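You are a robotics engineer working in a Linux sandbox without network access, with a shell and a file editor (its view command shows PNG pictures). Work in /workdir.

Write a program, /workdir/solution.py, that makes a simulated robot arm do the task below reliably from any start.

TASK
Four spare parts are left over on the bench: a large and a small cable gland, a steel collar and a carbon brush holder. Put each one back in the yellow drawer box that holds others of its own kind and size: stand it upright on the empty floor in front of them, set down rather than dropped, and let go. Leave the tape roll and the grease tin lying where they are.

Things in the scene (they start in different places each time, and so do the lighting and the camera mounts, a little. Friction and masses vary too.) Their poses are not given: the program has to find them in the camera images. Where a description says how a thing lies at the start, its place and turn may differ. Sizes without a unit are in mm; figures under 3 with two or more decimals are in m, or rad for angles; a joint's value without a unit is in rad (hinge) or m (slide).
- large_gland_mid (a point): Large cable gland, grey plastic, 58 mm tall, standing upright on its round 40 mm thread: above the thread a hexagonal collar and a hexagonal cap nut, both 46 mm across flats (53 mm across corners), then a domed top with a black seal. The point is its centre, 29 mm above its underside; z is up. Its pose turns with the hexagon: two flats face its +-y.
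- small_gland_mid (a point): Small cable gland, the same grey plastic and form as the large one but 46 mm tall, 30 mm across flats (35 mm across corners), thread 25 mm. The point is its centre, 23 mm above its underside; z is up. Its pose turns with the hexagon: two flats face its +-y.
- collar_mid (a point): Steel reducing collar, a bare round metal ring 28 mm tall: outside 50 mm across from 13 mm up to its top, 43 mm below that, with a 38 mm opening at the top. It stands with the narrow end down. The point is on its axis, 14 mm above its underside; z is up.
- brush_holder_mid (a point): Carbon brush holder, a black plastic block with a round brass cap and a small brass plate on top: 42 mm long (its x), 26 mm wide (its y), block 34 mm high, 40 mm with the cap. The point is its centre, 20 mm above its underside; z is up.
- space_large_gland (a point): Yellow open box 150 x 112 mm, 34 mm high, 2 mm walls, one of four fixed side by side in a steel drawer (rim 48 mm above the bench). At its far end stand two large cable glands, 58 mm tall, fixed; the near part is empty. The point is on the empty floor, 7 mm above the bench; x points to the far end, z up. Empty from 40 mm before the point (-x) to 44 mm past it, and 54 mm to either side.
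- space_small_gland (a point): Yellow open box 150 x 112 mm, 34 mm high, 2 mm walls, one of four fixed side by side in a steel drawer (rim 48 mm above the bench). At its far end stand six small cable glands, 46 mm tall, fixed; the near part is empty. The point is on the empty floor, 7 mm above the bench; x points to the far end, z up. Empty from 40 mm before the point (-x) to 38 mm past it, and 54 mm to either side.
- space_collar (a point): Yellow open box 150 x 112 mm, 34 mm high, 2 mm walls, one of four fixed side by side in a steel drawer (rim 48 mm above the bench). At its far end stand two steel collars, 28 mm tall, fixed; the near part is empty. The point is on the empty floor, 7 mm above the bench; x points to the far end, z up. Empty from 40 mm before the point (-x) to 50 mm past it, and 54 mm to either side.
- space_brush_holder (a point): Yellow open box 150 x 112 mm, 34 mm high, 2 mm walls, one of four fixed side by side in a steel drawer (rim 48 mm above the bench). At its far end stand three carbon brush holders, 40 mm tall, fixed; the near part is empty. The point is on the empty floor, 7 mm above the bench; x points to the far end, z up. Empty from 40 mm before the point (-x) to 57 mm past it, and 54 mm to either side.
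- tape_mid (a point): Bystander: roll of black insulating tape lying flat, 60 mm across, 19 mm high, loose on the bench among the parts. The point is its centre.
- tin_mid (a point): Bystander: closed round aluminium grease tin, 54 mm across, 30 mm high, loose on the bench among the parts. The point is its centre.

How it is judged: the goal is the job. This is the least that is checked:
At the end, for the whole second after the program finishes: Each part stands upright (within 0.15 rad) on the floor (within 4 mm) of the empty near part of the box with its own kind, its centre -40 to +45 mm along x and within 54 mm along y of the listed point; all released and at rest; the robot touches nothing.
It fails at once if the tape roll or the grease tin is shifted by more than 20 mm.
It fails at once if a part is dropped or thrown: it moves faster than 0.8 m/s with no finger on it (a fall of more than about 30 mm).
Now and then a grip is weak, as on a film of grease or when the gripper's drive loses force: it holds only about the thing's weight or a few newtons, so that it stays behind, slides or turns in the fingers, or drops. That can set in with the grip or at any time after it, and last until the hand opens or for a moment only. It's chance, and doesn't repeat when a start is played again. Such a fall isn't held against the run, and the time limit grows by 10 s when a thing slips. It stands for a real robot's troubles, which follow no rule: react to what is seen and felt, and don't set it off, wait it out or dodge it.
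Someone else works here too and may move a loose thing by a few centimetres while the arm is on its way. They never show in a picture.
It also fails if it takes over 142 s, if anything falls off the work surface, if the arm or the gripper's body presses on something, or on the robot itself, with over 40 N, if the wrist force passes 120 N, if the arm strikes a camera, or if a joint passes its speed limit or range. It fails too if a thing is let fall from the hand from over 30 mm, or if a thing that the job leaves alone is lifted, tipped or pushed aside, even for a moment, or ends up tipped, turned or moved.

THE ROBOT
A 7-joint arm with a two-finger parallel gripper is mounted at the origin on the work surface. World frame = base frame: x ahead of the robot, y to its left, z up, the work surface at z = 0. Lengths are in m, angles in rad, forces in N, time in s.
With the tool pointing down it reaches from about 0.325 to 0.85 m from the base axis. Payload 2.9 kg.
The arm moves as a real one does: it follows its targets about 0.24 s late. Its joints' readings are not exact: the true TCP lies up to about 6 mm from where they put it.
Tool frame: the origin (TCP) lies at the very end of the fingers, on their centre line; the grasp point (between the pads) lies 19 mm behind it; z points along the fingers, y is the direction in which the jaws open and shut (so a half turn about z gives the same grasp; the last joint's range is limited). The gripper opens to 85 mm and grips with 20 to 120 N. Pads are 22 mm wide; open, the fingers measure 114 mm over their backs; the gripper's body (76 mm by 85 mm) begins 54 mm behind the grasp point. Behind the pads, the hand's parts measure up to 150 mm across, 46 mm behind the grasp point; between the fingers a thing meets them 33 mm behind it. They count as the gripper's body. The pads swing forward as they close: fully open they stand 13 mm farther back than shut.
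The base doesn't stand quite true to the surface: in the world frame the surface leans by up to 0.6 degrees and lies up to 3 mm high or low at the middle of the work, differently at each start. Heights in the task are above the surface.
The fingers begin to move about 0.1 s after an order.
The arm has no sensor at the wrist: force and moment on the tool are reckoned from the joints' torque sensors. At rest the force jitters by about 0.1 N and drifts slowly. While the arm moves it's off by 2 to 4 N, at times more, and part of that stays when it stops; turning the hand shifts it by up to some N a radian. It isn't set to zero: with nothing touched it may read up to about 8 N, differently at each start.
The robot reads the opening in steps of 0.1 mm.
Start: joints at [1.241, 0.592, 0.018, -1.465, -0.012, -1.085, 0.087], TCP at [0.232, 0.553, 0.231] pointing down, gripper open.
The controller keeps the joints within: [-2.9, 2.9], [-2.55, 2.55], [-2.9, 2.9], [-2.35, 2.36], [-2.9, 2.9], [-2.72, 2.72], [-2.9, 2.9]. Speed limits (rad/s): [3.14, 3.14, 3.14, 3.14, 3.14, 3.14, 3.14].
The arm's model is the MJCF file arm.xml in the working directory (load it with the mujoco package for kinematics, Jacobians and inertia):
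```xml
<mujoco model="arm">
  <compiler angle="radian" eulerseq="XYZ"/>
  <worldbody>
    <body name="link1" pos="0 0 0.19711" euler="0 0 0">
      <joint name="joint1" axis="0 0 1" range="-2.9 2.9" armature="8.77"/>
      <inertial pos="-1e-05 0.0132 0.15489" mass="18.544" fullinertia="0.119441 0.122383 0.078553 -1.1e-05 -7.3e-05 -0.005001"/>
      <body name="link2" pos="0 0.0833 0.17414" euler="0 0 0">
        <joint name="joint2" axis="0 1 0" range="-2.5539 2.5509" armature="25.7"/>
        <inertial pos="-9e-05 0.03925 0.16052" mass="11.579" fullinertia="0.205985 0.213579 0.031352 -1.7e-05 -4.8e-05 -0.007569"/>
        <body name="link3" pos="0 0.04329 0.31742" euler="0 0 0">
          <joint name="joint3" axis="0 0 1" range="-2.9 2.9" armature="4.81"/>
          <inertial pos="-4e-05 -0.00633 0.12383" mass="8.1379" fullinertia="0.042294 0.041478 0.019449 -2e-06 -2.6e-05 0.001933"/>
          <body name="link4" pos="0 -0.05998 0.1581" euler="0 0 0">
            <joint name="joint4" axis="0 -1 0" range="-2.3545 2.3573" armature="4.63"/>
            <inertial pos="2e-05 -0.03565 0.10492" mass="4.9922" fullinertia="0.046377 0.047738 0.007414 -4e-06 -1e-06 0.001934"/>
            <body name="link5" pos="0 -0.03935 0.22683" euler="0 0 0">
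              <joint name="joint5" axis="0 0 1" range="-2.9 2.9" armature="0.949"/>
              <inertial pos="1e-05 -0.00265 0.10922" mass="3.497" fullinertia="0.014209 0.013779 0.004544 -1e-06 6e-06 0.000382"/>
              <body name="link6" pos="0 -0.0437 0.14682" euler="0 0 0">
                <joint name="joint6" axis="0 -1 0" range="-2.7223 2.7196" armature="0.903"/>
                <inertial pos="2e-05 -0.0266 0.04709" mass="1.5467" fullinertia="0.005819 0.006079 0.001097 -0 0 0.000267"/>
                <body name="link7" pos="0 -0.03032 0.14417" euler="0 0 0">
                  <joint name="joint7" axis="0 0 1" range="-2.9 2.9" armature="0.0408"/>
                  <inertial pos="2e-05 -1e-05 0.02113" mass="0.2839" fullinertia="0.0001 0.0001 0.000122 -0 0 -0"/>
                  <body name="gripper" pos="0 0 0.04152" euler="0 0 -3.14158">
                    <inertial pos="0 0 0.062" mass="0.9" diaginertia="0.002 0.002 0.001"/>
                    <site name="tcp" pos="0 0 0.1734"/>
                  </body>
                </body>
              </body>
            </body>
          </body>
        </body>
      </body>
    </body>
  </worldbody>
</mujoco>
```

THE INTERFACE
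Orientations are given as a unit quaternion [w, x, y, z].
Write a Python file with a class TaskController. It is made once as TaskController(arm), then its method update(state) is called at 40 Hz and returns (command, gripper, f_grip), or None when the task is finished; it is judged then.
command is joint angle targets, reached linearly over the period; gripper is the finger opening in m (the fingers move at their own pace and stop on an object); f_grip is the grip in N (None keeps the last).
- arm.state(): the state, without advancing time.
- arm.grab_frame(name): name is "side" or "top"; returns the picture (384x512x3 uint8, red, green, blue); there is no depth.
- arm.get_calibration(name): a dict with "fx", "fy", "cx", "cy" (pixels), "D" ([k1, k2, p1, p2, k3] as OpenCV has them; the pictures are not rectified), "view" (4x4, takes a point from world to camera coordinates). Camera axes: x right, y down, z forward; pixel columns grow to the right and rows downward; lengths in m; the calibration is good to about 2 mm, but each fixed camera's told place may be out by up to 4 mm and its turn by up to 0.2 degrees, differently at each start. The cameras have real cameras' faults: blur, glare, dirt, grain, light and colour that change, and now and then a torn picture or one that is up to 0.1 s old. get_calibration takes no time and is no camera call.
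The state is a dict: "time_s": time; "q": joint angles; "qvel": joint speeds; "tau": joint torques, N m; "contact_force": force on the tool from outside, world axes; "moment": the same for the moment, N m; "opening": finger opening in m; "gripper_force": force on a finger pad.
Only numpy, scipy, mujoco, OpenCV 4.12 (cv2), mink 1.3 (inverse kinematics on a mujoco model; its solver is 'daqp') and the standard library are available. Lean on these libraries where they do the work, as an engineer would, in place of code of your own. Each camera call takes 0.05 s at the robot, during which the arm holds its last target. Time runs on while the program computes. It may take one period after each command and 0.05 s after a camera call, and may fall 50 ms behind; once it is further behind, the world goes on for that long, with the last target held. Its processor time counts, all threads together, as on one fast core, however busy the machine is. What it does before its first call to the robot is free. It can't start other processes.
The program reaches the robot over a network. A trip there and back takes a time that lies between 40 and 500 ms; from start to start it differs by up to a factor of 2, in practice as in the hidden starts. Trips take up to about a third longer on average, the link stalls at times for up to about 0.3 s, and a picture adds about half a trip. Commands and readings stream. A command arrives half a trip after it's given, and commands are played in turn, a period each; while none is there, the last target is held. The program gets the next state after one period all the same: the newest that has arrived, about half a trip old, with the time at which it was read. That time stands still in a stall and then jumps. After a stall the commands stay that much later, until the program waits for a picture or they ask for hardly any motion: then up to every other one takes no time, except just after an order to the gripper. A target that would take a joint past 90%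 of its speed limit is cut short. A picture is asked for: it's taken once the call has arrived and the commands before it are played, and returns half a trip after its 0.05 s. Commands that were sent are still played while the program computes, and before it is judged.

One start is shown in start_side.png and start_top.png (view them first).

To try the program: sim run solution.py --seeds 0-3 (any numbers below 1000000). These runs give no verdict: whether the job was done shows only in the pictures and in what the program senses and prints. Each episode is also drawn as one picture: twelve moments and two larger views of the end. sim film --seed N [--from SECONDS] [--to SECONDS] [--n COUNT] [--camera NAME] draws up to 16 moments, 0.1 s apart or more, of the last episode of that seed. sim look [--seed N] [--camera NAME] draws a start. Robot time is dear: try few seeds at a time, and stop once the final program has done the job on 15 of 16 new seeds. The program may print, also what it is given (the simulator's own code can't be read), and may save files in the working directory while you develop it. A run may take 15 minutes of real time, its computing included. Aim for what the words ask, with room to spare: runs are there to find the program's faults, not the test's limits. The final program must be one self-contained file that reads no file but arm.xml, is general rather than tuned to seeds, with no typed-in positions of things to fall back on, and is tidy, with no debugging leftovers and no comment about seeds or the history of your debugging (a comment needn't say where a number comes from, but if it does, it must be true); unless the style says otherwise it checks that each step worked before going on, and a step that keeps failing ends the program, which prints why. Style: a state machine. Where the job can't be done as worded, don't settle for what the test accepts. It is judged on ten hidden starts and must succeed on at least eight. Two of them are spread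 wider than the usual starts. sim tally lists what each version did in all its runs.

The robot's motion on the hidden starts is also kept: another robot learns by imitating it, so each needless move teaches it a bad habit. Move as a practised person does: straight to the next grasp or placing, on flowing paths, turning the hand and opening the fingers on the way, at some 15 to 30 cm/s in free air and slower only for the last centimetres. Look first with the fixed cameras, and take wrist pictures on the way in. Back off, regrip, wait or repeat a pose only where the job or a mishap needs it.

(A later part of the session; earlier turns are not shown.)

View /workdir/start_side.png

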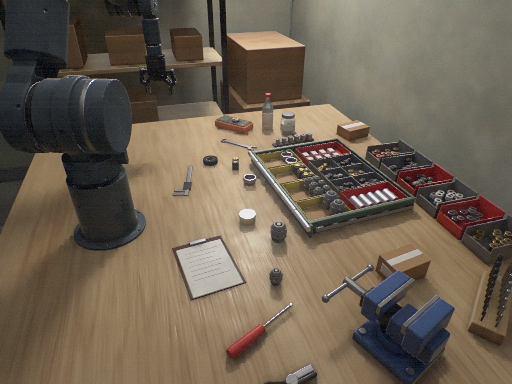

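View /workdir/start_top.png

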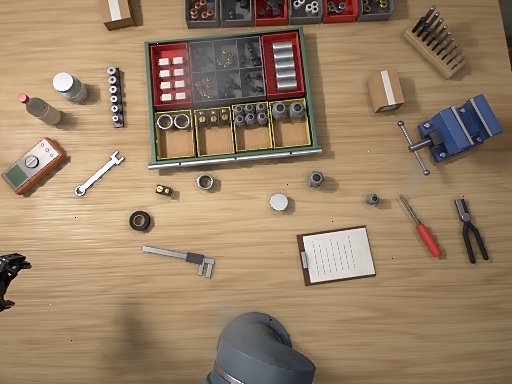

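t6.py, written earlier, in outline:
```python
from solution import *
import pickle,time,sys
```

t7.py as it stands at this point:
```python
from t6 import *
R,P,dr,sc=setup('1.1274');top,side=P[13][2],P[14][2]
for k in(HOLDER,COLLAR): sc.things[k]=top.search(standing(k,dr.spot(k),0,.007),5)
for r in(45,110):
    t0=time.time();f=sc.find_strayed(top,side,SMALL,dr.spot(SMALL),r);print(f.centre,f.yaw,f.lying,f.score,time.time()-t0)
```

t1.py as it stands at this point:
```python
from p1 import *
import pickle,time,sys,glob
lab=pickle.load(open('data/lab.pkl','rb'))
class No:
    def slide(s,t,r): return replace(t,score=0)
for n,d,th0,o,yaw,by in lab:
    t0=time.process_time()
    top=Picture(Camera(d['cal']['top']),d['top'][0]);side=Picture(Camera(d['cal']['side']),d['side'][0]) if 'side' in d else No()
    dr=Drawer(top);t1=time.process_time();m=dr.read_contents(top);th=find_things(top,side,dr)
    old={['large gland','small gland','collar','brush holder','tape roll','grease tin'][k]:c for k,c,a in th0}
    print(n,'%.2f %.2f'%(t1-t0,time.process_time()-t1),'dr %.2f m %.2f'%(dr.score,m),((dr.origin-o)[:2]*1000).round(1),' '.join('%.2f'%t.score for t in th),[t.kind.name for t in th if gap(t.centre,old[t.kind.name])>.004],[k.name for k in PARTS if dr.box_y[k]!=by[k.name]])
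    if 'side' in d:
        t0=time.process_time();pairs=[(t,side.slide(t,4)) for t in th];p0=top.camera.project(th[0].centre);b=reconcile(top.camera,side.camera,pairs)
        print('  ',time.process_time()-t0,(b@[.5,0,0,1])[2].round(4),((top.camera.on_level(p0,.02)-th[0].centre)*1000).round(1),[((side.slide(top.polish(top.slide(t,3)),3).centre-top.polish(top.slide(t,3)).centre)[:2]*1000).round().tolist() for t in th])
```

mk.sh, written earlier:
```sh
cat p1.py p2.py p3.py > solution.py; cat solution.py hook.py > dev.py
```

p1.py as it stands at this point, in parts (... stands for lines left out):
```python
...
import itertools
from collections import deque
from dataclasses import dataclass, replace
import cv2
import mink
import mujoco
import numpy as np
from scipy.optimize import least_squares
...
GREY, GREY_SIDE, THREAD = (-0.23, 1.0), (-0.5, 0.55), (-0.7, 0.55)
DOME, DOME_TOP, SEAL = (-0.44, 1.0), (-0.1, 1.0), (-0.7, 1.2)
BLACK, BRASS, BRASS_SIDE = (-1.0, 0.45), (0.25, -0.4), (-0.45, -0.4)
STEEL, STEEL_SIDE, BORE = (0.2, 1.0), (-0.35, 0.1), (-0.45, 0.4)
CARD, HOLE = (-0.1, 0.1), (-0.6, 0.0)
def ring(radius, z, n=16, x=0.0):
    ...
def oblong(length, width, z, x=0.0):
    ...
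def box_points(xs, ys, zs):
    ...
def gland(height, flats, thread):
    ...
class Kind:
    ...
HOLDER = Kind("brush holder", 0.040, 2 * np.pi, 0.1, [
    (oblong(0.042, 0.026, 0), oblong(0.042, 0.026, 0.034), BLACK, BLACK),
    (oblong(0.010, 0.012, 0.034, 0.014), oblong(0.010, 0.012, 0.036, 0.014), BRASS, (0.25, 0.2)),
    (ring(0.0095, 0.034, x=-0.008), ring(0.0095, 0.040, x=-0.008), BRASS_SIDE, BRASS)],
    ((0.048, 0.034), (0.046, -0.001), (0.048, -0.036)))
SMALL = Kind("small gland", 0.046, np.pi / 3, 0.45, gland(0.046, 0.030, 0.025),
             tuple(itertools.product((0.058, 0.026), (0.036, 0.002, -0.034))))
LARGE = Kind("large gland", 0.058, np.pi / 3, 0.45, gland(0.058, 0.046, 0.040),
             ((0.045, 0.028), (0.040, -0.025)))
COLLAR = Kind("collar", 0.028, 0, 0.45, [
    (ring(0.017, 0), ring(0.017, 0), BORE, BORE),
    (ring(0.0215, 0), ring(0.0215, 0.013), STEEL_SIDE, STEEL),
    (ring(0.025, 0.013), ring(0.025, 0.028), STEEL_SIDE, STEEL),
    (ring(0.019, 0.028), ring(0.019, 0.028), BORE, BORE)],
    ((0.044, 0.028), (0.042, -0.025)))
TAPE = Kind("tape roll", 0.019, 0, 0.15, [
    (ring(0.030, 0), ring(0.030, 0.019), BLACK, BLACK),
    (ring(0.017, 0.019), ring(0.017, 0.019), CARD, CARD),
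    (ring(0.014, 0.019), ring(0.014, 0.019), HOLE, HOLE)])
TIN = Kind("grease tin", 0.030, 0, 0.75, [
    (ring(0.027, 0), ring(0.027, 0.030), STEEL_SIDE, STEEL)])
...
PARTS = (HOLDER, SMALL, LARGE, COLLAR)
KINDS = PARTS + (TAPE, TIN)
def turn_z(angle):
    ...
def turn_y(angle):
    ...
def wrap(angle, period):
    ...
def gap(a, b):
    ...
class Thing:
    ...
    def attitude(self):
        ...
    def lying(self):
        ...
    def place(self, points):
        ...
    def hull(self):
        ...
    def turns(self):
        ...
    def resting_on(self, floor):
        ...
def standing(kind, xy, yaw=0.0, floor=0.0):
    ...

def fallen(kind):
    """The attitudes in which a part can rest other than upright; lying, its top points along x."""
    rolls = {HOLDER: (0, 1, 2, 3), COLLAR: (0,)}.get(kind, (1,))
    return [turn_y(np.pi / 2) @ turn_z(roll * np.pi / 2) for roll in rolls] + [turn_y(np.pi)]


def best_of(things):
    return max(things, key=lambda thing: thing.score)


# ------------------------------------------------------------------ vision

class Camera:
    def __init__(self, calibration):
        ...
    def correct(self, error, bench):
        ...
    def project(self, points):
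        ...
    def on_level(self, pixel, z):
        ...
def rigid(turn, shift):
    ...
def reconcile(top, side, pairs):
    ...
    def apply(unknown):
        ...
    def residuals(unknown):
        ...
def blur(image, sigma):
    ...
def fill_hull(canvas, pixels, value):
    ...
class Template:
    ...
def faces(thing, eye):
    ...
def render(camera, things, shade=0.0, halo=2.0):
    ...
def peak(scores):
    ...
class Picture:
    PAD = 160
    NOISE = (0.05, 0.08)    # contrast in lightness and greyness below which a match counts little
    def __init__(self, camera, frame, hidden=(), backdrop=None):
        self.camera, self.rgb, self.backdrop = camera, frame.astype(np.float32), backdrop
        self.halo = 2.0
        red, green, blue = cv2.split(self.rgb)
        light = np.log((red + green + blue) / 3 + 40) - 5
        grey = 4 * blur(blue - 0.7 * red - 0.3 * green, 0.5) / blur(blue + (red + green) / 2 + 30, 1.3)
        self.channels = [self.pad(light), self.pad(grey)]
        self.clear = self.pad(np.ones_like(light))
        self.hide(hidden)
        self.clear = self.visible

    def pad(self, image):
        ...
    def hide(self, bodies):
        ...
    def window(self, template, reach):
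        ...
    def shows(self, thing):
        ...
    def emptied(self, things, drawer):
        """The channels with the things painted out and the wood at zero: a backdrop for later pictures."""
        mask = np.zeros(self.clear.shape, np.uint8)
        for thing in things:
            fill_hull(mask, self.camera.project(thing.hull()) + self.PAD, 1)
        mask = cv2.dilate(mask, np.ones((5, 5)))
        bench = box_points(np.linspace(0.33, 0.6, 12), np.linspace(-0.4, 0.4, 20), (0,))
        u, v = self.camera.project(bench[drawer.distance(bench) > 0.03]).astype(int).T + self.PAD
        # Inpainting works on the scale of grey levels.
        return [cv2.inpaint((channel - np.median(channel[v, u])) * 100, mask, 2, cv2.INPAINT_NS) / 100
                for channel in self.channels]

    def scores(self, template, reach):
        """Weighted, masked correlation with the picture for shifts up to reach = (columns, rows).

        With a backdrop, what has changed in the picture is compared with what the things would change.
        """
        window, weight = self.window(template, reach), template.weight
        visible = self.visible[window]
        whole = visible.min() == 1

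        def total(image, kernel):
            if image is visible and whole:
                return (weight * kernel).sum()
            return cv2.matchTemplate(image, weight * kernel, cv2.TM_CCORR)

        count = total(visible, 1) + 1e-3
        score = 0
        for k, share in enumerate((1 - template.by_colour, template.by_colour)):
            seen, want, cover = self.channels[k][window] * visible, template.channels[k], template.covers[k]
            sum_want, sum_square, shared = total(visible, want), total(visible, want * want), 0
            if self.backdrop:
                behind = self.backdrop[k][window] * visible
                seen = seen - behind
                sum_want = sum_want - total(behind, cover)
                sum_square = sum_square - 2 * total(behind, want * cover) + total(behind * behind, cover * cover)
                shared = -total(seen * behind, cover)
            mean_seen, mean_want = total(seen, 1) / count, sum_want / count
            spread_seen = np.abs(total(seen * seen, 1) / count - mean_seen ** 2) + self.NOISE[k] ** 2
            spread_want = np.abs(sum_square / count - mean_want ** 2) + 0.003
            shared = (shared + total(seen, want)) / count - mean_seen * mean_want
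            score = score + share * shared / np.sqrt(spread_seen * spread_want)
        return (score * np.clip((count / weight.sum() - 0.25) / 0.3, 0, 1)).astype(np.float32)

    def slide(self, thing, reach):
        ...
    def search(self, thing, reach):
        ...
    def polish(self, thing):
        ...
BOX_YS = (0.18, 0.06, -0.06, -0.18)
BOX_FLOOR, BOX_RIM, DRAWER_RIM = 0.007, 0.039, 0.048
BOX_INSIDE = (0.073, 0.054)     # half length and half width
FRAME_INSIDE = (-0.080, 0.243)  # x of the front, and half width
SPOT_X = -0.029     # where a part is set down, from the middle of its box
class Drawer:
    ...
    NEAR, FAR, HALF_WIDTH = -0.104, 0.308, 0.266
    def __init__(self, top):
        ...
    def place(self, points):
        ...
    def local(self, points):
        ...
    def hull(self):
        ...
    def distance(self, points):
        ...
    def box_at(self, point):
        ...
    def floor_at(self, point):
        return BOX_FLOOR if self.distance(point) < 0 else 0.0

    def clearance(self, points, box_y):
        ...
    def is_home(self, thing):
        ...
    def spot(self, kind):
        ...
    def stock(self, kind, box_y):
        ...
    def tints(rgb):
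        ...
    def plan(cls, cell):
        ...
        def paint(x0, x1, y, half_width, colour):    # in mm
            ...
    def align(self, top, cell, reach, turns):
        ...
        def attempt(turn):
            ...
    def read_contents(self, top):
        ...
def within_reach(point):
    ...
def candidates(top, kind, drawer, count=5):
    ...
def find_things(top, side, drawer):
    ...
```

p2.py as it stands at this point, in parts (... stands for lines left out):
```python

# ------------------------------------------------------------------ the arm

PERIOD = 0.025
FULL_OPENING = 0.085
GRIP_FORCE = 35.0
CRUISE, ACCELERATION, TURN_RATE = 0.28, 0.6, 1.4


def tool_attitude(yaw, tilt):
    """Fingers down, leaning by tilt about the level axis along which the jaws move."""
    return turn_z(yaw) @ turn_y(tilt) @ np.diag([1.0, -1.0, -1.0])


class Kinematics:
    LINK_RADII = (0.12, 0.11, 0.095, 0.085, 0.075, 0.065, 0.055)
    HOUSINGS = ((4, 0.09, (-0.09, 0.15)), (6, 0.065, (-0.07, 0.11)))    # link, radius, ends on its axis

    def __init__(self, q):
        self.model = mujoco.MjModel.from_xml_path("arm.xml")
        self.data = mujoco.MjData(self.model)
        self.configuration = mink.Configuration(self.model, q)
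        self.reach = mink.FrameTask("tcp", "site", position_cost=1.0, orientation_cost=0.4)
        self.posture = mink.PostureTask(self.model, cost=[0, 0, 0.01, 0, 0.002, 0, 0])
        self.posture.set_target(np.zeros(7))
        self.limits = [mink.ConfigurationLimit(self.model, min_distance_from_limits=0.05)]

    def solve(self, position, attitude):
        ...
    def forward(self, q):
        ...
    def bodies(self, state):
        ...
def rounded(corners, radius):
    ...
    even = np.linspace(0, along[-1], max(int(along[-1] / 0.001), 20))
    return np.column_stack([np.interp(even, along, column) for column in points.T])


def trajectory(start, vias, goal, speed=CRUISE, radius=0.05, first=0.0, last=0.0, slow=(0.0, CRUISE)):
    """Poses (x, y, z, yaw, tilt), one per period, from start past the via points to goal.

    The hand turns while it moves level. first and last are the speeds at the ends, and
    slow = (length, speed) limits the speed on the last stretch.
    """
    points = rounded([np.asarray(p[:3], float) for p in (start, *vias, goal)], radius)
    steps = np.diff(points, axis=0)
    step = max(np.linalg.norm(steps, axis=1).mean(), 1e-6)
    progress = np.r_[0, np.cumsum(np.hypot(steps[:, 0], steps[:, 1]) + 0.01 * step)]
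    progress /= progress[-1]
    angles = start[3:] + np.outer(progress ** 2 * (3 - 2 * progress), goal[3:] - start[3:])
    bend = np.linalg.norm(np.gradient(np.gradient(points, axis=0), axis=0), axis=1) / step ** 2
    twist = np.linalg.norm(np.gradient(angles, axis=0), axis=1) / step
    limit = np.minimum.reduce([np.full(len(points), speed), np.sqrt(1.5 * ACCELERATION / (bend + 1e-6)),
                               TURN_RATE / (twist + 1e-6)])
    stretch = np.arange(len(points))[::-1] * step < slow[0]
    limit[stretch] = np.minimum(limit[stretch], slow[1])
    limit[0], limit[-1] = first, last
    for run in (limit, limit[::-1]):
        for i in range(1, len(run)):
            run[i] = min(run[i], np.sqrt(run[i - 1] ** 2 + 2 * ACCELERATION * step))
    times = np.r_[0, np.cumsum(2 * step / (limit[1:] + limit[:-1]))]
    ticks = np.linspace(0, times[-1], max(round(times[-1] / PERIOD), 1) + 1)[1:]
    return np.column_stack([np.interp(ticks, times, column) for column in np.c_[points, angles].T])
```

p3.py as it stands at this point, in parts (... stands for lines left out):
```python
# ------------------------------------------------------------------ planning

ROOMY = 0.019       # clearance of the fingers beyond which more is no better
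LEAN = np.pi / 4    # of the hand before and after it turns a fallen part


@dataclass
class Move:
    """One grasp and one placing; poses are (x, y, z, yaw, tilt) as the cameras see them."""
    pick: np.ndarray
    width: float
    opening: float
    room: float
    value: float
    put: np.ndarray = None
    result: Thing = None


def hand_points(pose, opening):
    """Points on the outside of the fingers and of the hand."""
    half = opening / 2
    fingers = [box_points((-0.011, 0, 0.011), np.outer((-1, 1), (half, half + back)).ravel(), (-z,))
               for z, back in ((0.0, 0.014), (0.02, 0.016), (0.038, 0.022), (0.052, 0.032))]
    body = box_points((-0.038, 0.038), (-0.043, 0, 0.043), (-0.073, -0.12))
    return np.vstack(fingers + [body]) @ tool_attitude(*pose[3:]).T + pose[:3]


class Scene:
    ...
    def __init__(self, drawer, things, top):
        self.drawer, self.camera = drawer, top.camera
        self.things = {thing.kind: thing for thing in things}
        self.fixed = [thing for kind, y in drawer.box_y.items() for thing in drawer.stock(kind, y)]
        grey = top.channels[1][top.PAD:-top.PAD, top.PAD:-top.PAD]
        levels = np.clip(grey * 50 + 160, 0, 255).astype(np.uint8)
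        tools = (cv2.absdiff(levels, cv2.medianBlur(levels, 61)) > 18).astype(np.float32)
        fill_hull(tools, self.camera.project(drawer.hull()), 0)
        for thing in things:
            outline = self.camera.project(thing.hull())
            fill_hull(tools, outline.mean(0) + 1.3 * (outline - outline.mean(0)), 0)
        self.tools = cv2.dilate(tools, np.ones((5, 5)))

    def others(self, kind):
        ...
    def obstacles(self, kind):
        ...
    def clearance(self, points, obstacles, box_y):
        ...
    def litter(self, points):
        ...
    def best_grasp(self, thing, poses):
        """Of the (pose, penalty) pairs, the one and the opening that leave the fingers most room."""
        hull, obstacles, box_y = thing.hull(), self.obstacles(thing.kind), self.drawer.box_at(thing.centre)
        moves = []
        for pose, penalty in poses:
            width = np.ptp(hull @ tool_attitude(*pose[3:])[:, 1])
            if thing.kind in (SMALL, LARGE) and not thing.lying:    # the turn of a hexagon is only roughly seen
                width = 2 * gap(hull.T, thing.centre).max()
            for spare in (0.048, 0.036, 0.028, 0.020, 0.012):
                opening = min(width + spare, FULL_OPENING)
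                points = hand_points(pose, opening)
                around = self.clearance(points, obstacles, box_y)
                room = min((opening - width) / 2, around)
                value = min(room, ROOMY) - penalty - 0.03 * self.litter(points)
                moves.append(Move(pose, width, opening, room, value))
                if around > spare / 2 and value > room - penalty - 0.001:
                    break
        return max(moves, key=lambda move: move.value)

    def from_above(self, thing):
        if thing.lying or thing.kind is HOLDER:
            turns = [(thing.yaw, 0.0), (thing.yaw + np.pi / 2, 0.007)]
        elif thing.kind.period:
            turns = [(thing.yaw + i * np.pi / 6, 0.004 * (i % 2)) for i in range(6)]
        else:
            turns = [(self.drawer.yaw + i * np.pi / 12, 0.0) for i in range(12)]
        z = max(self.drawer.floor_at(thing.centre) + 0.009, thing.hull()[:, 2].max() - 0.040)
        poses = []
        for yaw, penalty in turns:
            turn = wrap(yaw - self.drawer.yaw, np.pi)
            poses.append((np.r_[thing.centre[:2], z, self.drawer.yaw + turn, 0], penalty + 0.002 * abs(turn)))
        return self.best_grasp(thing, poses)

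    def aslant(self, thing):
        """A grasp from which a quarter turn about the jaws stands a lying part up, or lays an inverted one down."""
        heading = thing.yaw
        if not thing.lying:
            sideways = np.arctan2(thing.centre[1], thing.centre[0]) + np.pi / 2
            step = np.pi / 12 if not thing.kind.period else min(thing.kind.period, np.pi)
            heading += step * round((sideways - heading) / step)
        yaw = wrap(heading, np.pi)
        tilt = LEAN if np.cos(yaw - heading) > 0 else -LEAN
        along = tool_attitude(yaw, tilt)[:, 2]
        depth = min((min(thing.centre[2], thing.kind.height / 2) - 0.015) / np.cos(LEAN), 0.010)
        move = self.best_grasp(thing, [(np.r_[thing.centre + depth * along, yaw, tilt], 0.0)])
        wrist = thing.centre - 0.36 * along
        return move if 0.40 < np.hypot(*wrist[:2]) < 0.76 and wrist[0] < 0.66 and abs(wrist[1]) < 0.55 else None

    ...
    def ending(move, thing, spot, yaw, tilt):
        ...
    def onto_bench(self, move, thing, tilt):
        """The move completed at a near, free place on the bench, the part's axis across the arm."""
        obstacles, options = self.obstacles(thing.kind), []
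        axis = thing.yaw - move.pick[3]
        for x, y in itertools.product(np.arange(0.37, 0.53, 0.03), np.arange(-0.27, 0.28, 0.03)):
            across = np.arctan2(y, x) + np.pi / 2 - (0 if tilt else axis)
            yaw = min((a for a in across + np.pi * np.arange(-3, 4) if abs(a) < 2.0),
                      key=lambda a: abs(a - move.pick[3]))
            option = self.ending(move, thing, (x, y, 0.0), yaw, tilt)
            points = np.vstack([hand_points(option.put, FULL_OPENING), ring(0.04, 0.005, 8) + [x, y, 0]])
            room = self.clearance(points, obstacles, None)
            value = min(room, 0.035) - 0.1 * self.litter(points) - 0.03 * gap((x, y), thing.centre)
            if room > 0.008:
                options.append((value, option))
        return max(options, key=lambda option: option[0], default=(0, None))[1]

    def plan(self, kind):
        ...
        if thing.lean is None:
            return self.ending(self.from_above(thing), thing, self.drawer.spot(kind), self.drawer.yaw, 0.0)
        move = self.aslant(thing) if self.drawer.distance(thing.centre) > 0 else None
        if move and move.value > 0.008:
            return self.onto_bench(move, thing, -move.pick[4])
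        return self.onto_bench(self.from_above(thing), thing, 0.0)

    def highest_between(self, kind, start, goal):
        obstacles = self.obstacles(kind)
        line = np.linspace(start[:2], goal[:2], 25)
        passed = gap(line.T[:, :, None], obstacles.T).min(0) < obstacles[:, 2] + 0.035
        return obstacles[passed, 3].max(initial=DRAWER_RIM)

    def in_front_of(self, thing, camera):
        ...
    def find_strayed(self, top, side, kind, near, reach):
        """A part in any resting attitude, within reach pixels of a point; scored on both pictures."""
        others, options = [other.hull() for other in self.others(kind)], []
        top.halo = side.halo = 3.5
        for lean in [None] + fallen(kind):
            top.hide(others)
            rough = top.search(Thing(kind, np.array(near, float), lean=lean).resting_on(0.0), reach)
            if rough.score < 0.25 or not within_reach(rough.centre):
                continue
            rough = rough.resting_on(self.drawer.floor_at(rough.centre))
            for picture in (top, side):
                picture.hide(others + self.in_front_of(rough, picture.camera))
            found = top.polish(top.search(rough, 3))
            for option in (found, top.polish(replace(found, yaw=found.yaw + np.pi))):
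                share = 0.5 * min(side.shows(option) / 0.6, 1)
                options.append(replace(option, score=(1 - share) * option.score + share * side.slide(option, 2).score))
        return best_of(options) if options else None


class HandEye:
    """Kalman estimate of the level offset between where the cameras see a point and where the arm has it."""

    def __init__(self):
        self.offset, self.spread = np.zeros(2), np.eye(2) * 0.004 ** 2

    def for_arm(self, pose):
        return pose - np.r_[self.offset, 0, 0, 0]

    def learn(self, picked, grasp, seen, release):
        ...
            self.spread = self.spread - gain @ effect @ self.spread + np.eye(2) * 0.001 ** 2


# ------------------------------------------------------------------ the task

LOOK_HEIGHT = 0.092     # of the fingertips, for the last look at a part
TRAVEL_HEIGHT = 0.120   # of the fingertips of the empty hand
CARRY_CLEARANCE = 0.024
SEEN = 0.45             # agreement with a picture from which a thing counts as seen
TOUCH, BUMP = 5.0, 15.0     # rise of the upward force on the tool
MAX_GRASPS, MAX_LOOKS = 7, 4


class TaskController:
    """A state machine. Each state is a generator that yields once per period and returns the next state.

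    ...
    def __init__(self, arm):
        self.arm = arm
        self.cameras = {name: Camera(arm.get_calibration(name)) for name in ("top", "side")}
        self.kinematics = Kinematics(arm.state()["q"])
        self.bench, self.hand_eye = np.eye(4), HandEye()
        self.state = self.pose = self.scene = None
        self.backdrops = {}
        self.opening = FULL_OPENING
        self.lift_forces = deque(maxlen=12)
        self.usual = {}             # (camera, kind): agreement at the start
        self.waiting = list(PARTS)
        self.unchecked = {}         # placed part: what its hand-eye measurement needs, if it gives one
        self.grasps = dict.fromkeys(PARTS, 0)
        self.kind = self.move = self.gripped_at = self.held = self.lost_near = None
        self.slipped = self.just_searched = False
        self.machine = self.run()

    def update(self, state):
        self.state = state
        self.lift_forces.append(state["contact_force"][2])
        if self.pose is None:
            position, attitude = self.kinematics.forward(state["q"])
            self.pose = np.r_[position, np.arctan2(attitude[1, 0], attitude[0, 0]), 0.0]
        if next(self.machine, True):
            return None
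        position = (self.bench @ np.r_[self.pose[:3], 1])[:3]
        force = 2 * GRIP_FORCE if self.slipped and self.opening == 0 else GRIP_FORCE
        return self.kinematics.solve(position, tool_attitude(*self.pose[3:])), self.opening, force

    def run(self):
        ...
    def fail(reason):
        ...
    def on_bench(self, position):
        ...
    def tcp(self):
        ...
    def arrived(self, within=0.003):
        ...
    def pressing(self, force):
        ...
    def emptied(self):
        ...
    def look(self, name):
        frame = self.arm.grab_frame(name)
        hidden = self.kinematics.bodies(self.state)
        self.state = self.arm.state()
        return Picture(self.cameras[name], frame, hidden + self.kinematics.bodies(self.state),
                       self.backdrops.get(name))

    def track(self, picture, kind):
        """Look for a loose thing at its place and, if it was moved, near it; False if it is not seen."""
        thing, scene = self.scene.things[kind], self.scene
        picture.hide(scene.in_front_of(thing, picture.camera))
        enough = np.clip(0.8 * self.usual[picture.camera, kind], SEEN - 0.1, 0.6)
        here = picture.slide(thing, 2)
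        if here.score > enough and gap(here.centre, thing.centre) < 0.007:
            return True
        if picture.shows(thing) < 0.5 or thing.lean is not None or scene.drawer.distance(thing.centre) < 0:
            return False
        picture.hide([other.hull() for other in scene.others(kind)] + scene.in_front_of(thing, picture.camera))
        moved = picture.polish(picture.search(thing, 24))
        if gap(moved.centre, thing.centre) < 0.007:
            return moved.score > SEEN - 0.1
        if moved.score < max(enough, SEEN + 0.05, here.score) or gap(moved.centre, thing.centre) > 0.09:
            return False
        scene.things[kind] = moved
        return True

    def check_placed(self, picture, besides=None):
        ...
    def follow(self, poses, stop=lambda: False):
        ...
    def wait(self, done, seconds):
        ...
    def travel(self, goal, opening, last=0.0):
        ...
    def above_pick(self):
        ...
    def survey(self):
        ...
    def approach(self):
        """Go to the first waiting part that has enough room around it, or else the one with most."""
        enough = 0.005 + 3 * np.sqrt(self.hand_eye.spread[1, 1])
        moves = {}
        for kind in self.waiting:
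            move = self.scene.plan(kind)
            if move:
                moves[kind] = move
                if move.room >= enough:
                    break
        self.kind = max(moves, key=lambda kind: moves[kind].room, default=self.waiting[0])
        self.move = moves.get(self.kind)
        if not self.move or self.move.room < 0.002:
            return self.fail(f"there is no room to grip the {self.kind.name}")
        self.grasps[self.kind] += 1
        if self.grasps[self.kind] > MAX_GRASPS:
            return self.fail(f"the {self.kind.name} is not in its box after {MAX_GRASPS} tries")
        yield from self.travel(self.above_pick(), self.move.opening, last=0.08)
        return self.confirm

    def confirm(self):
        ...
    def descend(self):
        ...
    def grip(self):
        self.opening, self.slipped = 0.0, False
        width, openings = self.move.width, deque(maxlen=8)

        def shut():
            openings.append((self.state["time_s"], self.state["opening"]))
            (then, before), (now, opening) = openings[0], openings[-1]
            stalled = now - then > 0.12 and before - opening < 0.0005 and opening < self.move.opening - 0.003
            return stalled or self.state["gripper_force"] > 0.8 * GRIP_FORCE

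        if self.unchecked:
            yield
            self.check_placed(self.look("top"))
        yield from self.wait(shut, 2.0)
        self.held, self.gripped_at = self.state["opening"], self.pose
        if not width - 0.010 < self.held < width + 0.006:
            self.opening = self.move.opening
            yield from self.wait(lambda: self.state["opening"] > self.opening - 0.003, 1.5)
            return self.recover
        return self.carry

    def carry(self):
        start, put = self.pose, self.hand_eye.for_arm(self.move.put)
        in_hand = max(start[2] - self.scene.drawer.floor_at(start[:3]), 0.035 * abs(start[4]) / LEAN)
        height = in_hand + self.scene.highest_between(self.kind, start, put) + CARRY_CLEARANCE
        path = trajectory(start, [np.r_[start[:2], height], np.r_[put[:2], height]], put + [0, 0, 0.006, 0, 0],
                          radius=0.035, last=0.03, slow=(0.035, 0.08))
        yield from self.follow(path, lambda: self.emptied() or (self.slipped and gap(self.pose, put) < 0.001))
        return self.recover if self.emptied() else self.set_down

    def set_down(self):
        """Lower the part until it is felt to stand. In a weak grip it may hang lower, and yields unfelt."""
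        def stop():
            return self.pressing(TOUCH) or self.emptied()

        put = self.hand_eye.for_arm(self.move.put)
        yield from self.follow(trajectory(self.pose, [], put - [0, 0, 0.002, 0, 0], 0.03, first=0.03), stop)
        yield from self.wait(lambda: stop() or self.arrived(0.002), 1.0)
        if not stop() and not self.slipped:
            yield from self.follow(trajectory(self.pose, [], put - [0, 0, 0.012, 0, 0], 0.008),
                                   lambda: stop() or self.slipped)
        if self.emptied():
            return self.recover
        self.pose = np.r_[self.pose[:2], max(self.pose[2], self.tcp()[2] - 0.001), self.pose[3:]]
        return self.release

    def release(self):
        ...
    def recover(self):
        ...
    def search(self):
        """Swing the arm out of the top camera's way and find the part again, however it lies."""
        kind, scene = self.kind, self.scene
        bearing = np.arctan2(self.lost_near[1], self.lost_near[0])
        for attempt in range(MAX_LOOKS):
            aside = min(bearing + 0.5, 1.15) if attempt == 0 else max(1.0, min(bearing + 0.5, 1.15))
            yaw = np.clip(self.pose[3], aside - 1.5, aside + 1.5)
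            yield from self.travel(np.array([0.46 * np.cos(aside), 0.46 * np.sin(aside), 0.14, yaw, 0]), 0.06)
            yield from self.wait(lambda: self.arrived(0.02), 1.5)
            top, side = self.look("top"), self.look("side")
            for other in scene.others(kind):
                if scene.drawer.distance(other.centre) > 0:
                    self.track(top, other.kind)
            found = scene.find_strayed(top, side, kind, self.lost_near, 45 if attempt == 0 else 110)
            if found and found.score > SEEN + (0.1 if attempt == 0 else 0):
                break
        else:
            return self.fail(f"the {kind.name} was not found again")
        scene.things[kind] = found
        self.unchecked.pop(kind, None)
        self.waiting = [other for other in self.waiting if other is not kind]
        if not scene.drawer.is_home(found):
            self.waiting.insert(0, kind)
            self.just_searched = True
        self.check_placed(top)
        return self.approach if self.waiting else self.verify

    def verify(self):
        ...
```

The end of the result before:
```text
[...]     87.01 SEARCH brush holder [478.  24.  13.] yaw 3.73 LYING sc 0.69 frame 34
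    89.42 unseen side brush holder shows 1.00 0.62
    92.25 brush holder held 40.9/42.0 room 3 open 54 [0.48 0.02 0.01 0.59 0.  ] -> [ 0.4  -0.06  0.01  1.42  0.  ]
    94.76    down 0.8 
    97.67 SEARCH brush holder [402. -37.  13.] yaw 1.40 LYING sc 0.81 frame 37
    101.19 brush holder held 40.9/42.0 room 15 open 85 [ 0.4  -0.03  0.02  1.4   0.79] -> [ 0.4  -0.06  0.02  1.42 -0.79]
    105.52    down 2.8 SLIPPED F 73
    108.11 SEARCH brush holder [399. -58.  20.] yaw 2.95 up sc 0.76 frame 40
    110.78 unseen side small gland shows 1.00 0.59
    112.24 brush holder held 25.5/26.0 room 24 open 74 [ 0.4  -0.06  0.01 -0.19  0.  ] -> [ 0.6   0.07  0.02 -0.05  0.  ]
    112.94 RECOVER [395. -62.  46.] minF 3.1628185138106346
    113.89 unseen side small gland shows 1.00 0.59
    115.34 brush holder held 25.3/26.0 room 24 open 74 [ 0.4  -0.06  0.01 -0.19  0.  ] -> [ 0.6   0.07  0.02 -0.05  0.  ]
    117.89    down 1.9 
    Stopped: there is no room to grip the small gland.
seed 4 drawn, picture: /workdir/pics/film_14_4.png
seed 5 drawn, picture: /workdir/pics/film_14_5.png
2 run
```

```bash
cd /workdir; python3 - <<'E'
import pickle,cv2,numpy as np
np.set_printoptions(suppress=True,precision=2,linewidth=200)
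rows=[]
for id,fs in(('1.132696',(8,15,38)),('1.118945',(6,16,40))):
    R=pickle.load(open(f'data/run{id}.pkl','rb'));F=R['frames']
    for o,b in((0,np.s_[110:250,150:350]),(1,np.s_[150:290,170:370])):
        rows.append(np.hstack([cv2.resize(F[i+o][2][b][...,::-1],None,fx=3,fy=3,interpolation=cv2.INTER_CUBIC) for i in fs]))
    L=R['log'][:-1];q=np.array([l[4] for l in L]);v=np.abs(np.diff(q,axis=0))/.025;last=-99
    for i in np.flatnonzero(v.max(1)>1.9):
        if i-last>20:
            j=i+v[i:i+20].max(1).argmax();print(L[j][0]['time_s'],[e[2] for e in R['ev'] if e[1]<=j][-1],v[j],q[j],L[j][1])
        last=i
cv2.imwrite('pics/a.png',np.vstack(rows))
E
```

View /workdir/pics/a.png

```text
14.7417 set_down [0.02 1.63 0.04 0.44 0.07 2.07 0.05] [ 0.06  0.85  0.01 -1.51 -0.01 -0.79  0.15] [ 0.62 -0.    0.06 -0.08  0.  ]
47.5667 approach [0.51 0.33 0.33 0.11 1.34 0.19 2.23] [ 1.02  0.52 -0.11 -2.03 -0.23 -0.64  1.94] [ 0.35  0.28  0.14 -0.83 -0.2 ]
51.3167 carry [1.19 0.06 0.25 0.44 2.23 0.39 2.98] [ 0.33  0.52  0.15 -2.02 -0.01 -0.6   1.68] [ 0.43  0.18  0.11 -1.2   0.07]
56.3333 approach [0.59 0.41 0.4  0.21 1.67 0.11 2.3 ] [ 1.16  0.54 -0.13 -2.05 -0.32 -0.62  1.98] [ 0.33  0.31  0.14 -0.66 -0.26]
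59.7833 carry [1.14 0.01 0.23 0.55 2.4  0.38 2.87] [ 0.49  0.51  0.16 -2.06 -0.17 -0.58  1.74] [ 0.41  0.22  0.11 -0.97 -0.02]
82.425 approach [0.58 0.26 0.67 0.29 1.73 1.13 2.6 ] [ 1.39  1.   -0.73 -2.07 -0.1  -0.38  1.88] [ 0.41  0.11  0.14 -0.9  -0.65]
85.9083 carry [1.25 0.03 0.29 0.47 2.41 0.37 3.17] [ 0.16  0.48  0.16 -2.12 -0.07 -0.55  1.73] [ 0.43  0.09  0.11 -1.36  0.04]
48.9833 approach [0.86 0.08 0.29 0.02 0.4  0.24 2.23] [ 0.17  0.46  0.03 -2.01  0.04 -0.67  1.36] [ 0.44  0.06  0.14 -1.19  0.04]
53.7667 carry [1.45 0.07 0.28 0.52 2.76 0.5  3.74] [-0.38  0.41  0.19 -2.26 -0.02 -0.47 -1.46] [ 0.37 -0.11  0.11  1.28 -0.07]
57.2333 search [2.23 0.1  0.33 0.19 2.04 0.41 3.55] [ 0.04  0.44 -0.06 -2.05  0.45 -0.64 -1.7 ] [ 0.42  0.04  0.14  1.33 -0.24]
62.7667 carry [1.58 0.03 0.4  0.55 2.77 0.53 3.61] [-0.32  0.41  0.18 -2.27 -0.07 -0.47 -1.46] [ 0.37 -0.1   0.11  1.37 -0.04]
66.475 search [2.21 0.1  0.33 0.19 2.04 0.4  3.54] [ 0.04  0.44 -0.06 -2.05  0.44 -0.64 -1.7 ] [ 0.42  0.04  0.14  1.33 -0.24]
71.9167 carry [1.6  0.1  0.31 0.54 2.79 0.56 3.88] [-0.36  0.4   0.19 -2.27  0.03 -0.47 -1.49] [ 0.37 -0.09  0.11  1.29 -0.09]
75.0833 search [2.24 0.1  0.34 0.19 2.04 0.42 3.56] [ 0.04  0.44 -0.06 -2.05  0.45 -0.64 -1.71] [ 0.42  0.04  0.14  1.33 -0.24]
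102.3417 carry [1.54 0.05 0.31 0.48 2.62 0.44 3.57] [-0.21  0.43  0.18 -2.21 -0.02 -0.5  -1.44] [ 0.4  -0.05  0.11  1.41 -0.06]
106.975 search [2.18 0.   0.3  0.06 1.91 0.53 3.39] [ 0.09  0.45 -0.06 -2.03  0.46 -0.66 -1.75] [ 0.42  0.07  0.14  1.42 -0.26]
```

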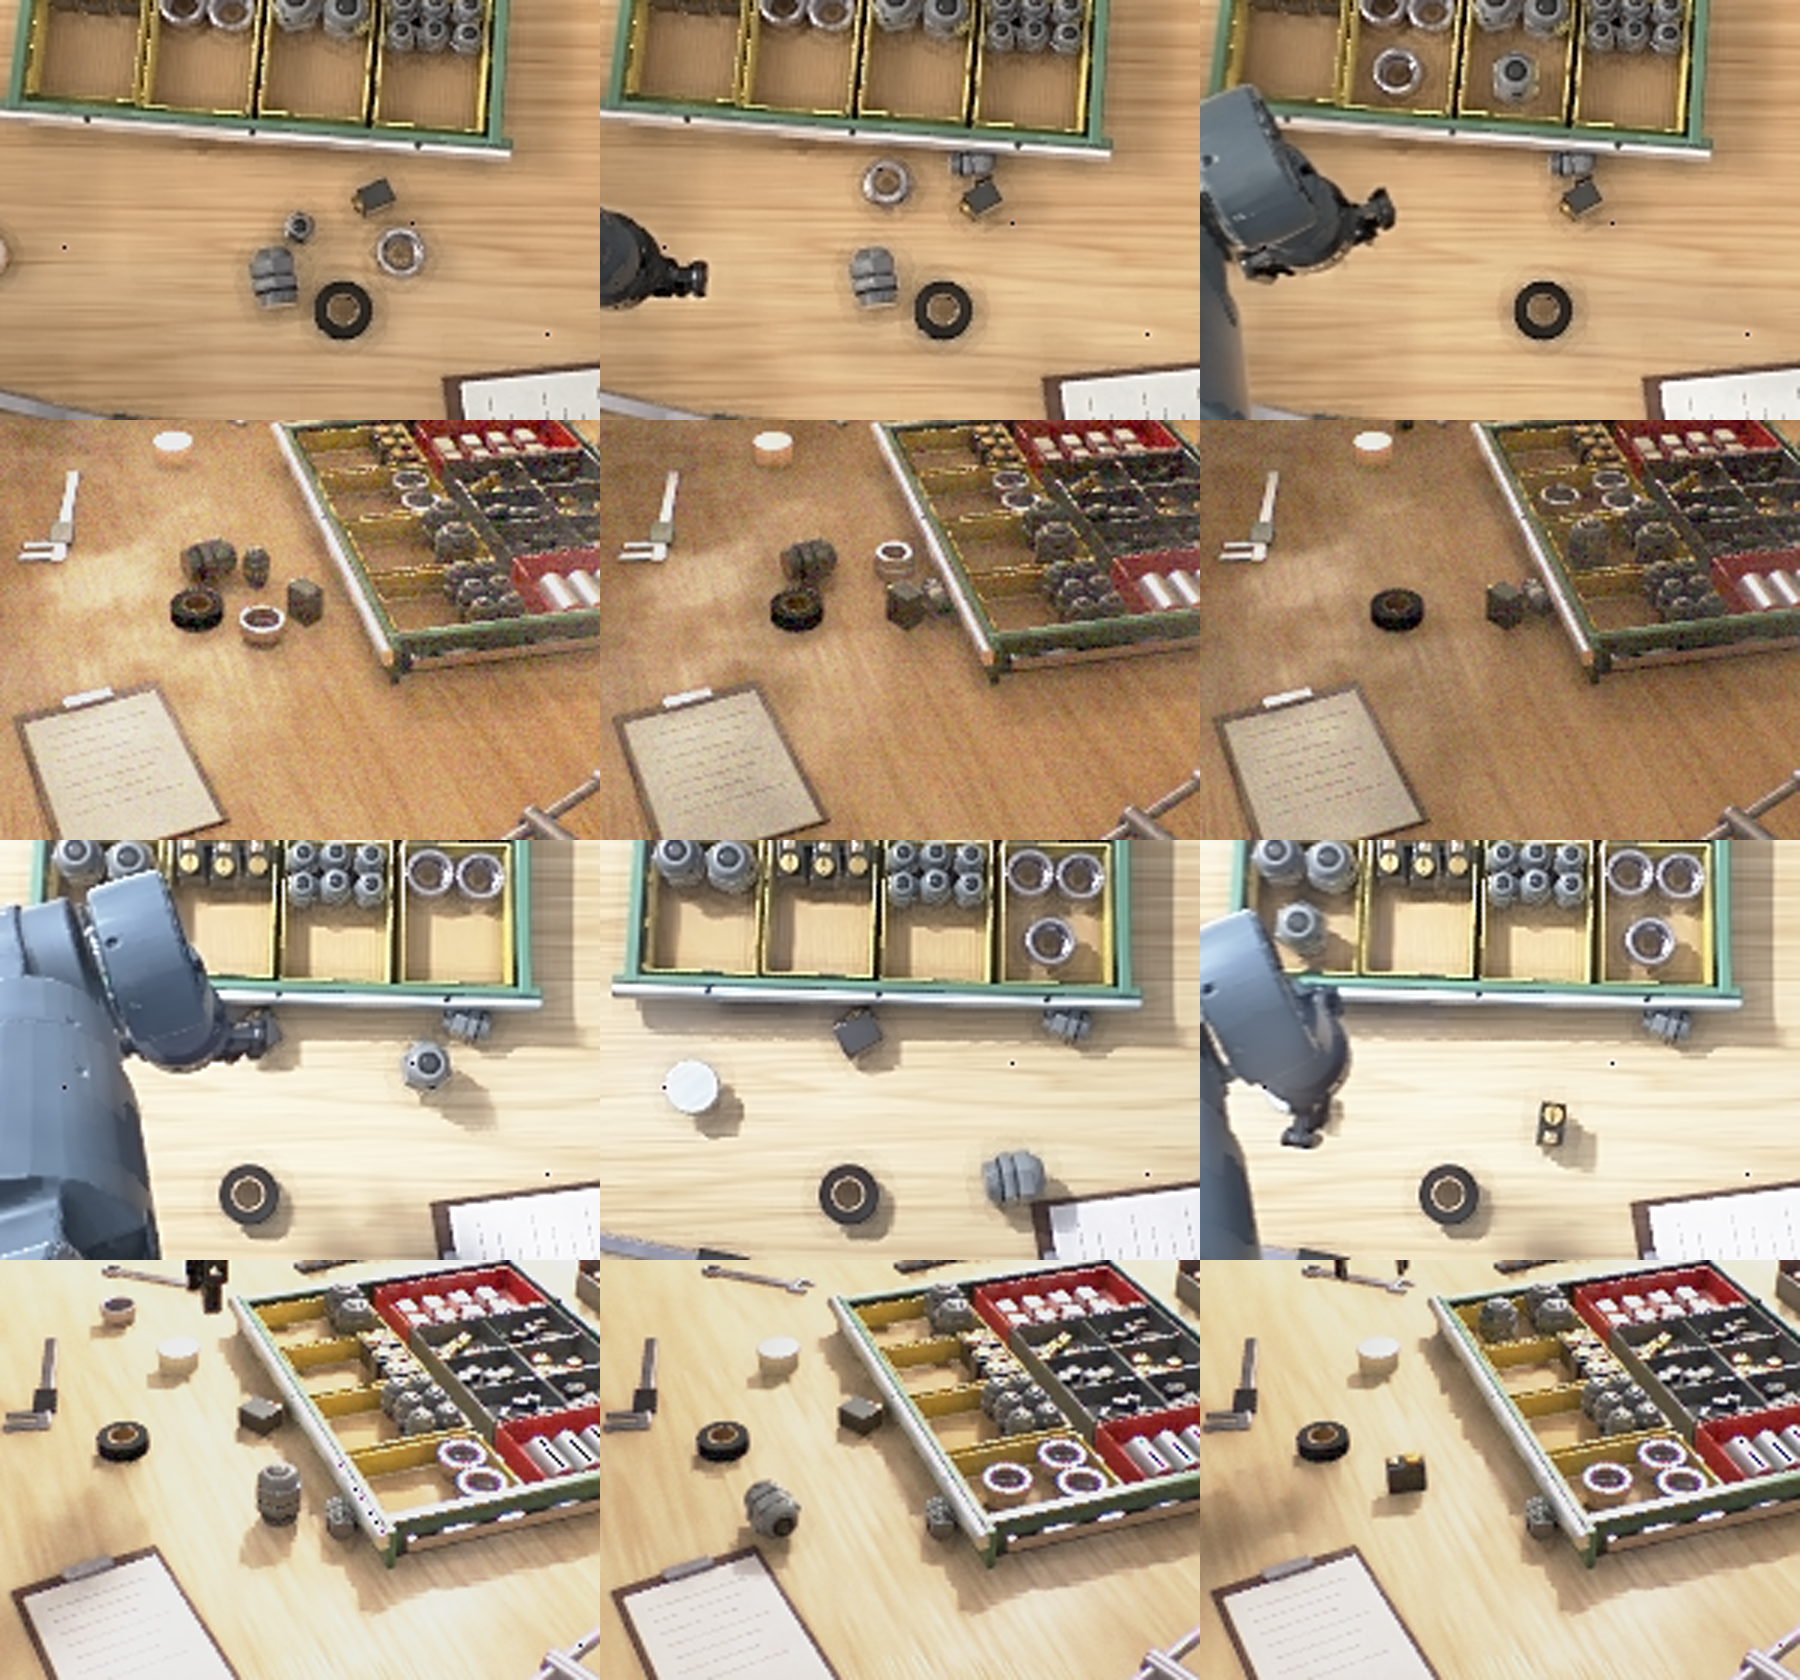

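```bash
cd /workdir; python3 - <<'E'
def rep(a,b):
    global s
    assert a in s,a
    s=s.replace(a,b)
s=open('p1.py').read()
rep('''        self.channels = [self.pad(light), self.pad(grey)]
''','''        self.channels = [self.pad(light), self.pad(grey)]
        # Overexposed wood is white, and colour then tells little.
        self.colourful = float(np.clip((-np.median(grey[150:300:4, 140:400:4]) - 0.1) / 0.35, 0.25, 1))
''')
rep('''        score = 0
        for k, share in enumerate((1 - template.by_colour, template.by_colour)):''','''        score, by_colour = 0, template.by_colour * self.colourful
        for k, share in enumerate((1 - by_colour, by_colour)):''')
rep('''def best_of(''','''def enlarged(points, factor):
    return points.mean(0) + factor * (points - points.mean(0))


def best_of(''')
open('p1.py','w').write(s)
s=open('p2.py').read()
rep("def __init__(self, q):","def __init__(self):");rep("mink.Configuration(self.model, q)","mink.Configuration(self.model)")
rep('''    progress = np.r_[0, np.cumsum(np.hypot(steps[:, 0], steps[:, 1]) + 0.01 * step)]''','''    high = points[1:, 2] > points[:, 2].max() - 0.02
    progress = np.r_[0, np.cumsum(np.hypot(steps[:, 0], steps[:, 1]) + 0.2 * step * high + 1e-9)]''')
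rep("np.linalg.norm(np.gradient(angles, axis=0), axis=1) / step","np.linalg.norm(np.gradient(angles, axis=0) / TURN_RATES, axis=1) / step")
rep('''                               TURN_RATE / (twist + 1e-6)])''','''                               1 / (twist + 1e-6)])''')
rep("CRUISE, ACCELERATION, TURN_RATE = 0.28, 0.6, 1.4","CRUISE, ACCELERATION = 0.28, 0.6\nTURN_RATES = (1.4, 0.7)     # of yaw and tilt; tilting takes fast turns of the wrist joints")
rep("The hand turns while it moves level.","The hand turns while it is high or moves level.")
open('p2.py','w').write(s)
s=open('p3.py').read()
rep('Kinematics(arm.state()["q"])','Kinematics()')
rep('''        self.cameras = {name: Camera(arm.get_calibration(name)) for name in ("top", "side")}
        self.kinematics = Kinematics()
''','''        self.kinematics = Kinematics()
        self.cameras = {name: Camera(arm.get_calibration(name)) for name in ("top", "side")}
''')
rep('''        if self.pose is None:
''','''        if self.pose is None:
            self.kinematics.configuration.update(state["q"])
''')
rep('''    fingers = [box_points((-0.011, 0, 0.011), np.outer((-1, 1), (half, half + back)).ravel(), (-z,))
               for z, back in ((0.0, 0.014), (0.02, 0.016), (0.038, 0.022), (0.052, 0.032))]''','''    sections = ((0.0, 0.011, 0.014), (0.02, 0.011, 0.016), (0.038, 0.014, 0.022), (0.052, 0.020, 0.032))
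    fingers = [box_points((-side, 0, side), np.outer((-1, 1), (half, half + back)).ravel(), (-behind,))
               for behind, side, back in sections]''')
rep('''            outline = self.camera.project(thing.hull())
            fill_hull(tools, outline.mean(0) + 1.3 * (outline - outline.mean(0)), 0)''','''            fill_hull(tools, self.camera.project(enlarged(thing.hull(), 1.3)), 0)''')
rep('''            top.hide(others)
''','''            top.hide([enlarged(hull, 1.3) for hull in others])
''')
a=s.index("        poses = []\n        for yaw, penalty in turns");b=s.index("    def aslant")
s=s[:a]+'''
        def grasp(turns, shifts):
            poses = []
            for (yaw, penalty), shift in itertools.product(turns, shifts):
                turn = wrap(yaw - self.drawer.yaw, np.pi)
                point = thing.centre + shift * turn_z(yaw)[:, 0]
                poses.append((np.r_[point[:2], z, self.drawer.yaw + turn, 0],
                              penalty + 0.002 * abs(turn) + 0.4 * abs(shift)))
            return self.best_grasp(thing, poses)

        move = grasp(turns, (0.0,))
        if move.room < 0.005:   # against a wall: jaws along it, and pads off the part's middle
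            square = [(self.drawer.yaw + turn, 0.008) for turn in (0, np.pi / 2)]
            shifts = (0, -0.005, 0.005) if thing.kind is COLLAR else (0, -0.006, 0.006, -0.010, 0.010, -0.014, 0.014)
            move = max(move, grasp(turns + square, shifts), key=lambda m: (m.room > LEAST_ROOM, m.value))
        return move

'''+s[b:]
rep('''        return max(moves, key=lambda move: move.value)
''','''        return max(moves, key=Move.rank)
''')
rep("key=lambda m: (m.room > LEAST_ROOM, m.value))","key=Move.rank)")
rep('''    result: Thing = None
''','''    result: Thing = None

    def rank(self):
        return self.room > LEAST_ROOM, self.value
''')
rep("LEAN = np.pi","LEAST_ROOM = 0.002\nLEAN = np.pi");rep("self.move.room < 0.002","self.move.room < LEAST_ROOM")
rep("np.arange(0.37, 0.53, 0.03)","np.arange(0.39, 0.55, 0.03)")
rep('''    def highest_between''','''    def way_out(self, thing):
        """The level shift that frees a thing from under the drawer's handle."""
        x, y, _ = self.drawer.local(thing.hull()).T
        under = x.max() - Drawer.NEAR + 0.002
        if under > 0 and x.mean() < Drawer.NEAR + 0.01 and np.abs(y).min() < Drawer.HALF_WIDTH:
            return -(under + 0.006) * turn_z(self.drawer.yaw)[:2, 0]
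        return np.zeros(2)

    def highest_between''')
rep('''        path = trajectory(start, [np.r_[start[:2], height], np.r_[put[:2], height]], put + [0, 0, 0.006, 0, 0],
                          radius=0.035, last=0.03, slow=(0.035, 0.08))
''','''        # The floor's height is less sure after a long way or a turn of the part.
        doubt = 0.005 + 0.01 * gap(start, put) + 0.01 * abs(put[4])
        path = trajectory(start, [np.r_[start[:2], height], np.r_[put[:2], height]], put + [0, 0, doubt, 0, 0],
                          radius=0.035, last=SET_DOWN_SPEED, slow=(0.035, 0.08))
''')
rep('''        start, put = self.pose, self.hand_eye.for_arm(self.move.put)
''','''        way_out = self.scene.way_out(self.scene.things[self.kind])
        if way_out.any():
            yield from self.follow(trajectory(self.pose, [], self.pose + [*way_out, 0.002, 0, 0], 0.05))
        start, put = self.pose, self.hand_eye.for_arm(self.move.put)
''')
rep("put - [0, 0, 0.002, 0, 0], 0.03, first=0.03), stop)","put - [0, 0, 0.002, 0, 0], SET_DOWN_SPEED,\n                                          first=SET_DOWN_SPEED), stop)")
rep("CARRY_CLEARANCE = 0.024\n","CARRY_CLEARANCE = 0.024\nSET_DOWN_SPEED = 0.028\n")
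rep('''        return BOX_FLOOR''','') if False else None
rep("width - 0.010 < self.held < width + 0.006:","width - slack < self.held < width + 0.006:")
rep('''        self.held, self.gripped_at = self.state["opening"], self.pose
''','''        self.held, self.gripped_at = self.state["opening"], self.pose
        part = self.scene.things[self.kind]
        squarely = part.lean is None and (part.kind is not HOLDER or abs(wrap(part.yaw - self.pose[3], np.pi / 2)) < 0.1)
        slack = 0.010 if squarely else width - 0.020    # the jaws turn a part that they meet askew
''')
rep("if here.score > enough and gap(here.centre, thing.centre) < 0.007:","if here.score > enough and gap(here.centre, thing.centre) < (0.007 if thing.lean is None else 0.012):")
rep('''            for thing in things:
                picture.hide(self.scene.in_front_of(thing, picture.camera))
                self.usual[picture.camera, thing.kind] = picture.slide(thing, 2).score
''','''            for thing in things:
                self.note_look(picture, thing)
''')
rep('''    def track(self''','''    def note_look(self, picture, thing):
        picture.hide(self.scene.in_front_of(thing, picture.camera))
        self.usual[picture.camera, thing.kind] = picture.slide(thing, 2).score

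    def track(self''')
rep('''        scene.things[kind] = found
''','''        scene.things[kind] = found
        for picture in (top, side):
            self.note_look(picture, found)
''')
rep("agreement at the start","agreement when the thing was found")
rep('''        return best_of(options) if options''','''        top.halo = side.halo = Picture.halo
        return best_of(options) if options''')
open('p3.py','w').write(s)
s=open('p1.py').read()
rep("        self.halo = 2.0\n","")
rep("    NOISE = ","    halo = 2.0              # pixels around a thing that count in matching it\n    NOISE = ")
rep("return BOX_FLOOR if self.distance(point) < 0 else 0.0","return BOX_FLOOR if self.distance(point) < -0.02 else 0.0")
open('p1.py','w').write(s)
E
sh mk.sh; cat > t7.py <<'E'
from t6 import *
for id,fr,ks in(('1.132696',38,[(HOLDER,(.5,-.07,0)),(SMALL,(.53,-.07,0))]),('1.118945',40,[(SMALL,(.5,-.18,0))]),('1.118945',16,[(HOLDER,(.5,.02,0)),(LARGE,(.35,-.12,0))]),('1.1274',13,[(SMALL,(.53,.14,0))])):
    R,P,dr,sc=setup(id);top,side=P[fr][2],P[fr+1][2];print(id,top.colourful,side.colourful,[round(float(side.slide(t,2).score),2) for t in sc.things.values()],[round(float(P[1][2].slide(t,2).score),2) for t in sc.things.values()])
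    for k in PARTS: sc.things.pop(k)
    for k,p in ks: sc.things[k]=sc.find_strayed(top,side,k,p,12)
    for k,p in ks:
        f=sc.things[k];t0=time.time();m=sc.plan(k);print(k.name,f.centre,f.yaw,f.lying,f.score,m.pick.round(3),'w %.3f o %.3f r %.4f'%(m.width,m.opening,m.room),m.put.round(2),sc.way_out(f),time.time()-t0);sc.things.pop(k)
E
python3 t7.py; OMP_NUM_THREADS=1 python3 t1.py | awk '/\[.[a-z]/ || /^(11|18|37|56|c4) /'
```

```text
c4 0.14 0.50 dr 0.75 m 0.48 [ 1.1 -0.1] 0.75 0.78 0.71 0.76 0.85 0.79 [] ['small gland', 'large gland']
11 0.14 0.47 dr 0.70 m 0.57 [ 1.1 -0.1] 0.71 0.64 0.69 0.68 0.83 0.68 [] []
18 0.13 0.45 dr 0.73 m 0.49 [ 1.2 -0.1] 0.72 0.67 0.69 0.69 0.72 0.77 [] []
19 0.14 0.45 dr 0.75 m 0.52 [ 1.  -0.1] 0.58 0.78 0.79 0.74 0.88 0.89 ['brush holder'] []
30 0.14 0.43 dr 0.77 m 0.53 [1.3 1.1] 0.55 0.82 0.80 0.74 0.86 0.91 ['brush holder'] []
37 0.16 0.47 dr 0.78 m 0.50 [1.1 0.1] 0.70 0.85 0.52 0.74 0.92 0.81 [] []
44 0.15 0.49 dr 0.73 m 0.72 [1.1 0.1] 0.59 0.83 0.83 0.72 0.87 0.80 ['brush holder'] []
56 0.13 0.43 dr 0.73 m 0.58 [1.  0.1] 0.65 0.67 0.68 0.67 0.87 0.58 [] []
Traceback (most recent call last):
  File "/workdir/t7.py", line 3, in <module>
    R,P,dr,sc=setup(id);top,side=P[fr][2],P[fr+1][2];print(id,top.colourful,side.colourful,[round(float(side.slide(t,2).score),2) for t in sc.things.values()],[round(float(P[1][2].slide(t,2).score),2) for t in sc.things.values()])
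              ~~~~~^^^^
  File "/workdir/t6.py", line 5, in setup
    R=pickle.load(open(f'data/run{id}.pkl','rb'));F=R['frames'];K=Kinematics(F[0][3]['q']);C={n:Camera(R['cal'][n]) for n in('top','side')}
                                                                  ~~~~~~~~~~^^^^^^^^^^^^^^
TypeError: Kinematics.__init__() takes 1 positional argument but 2 were given
```

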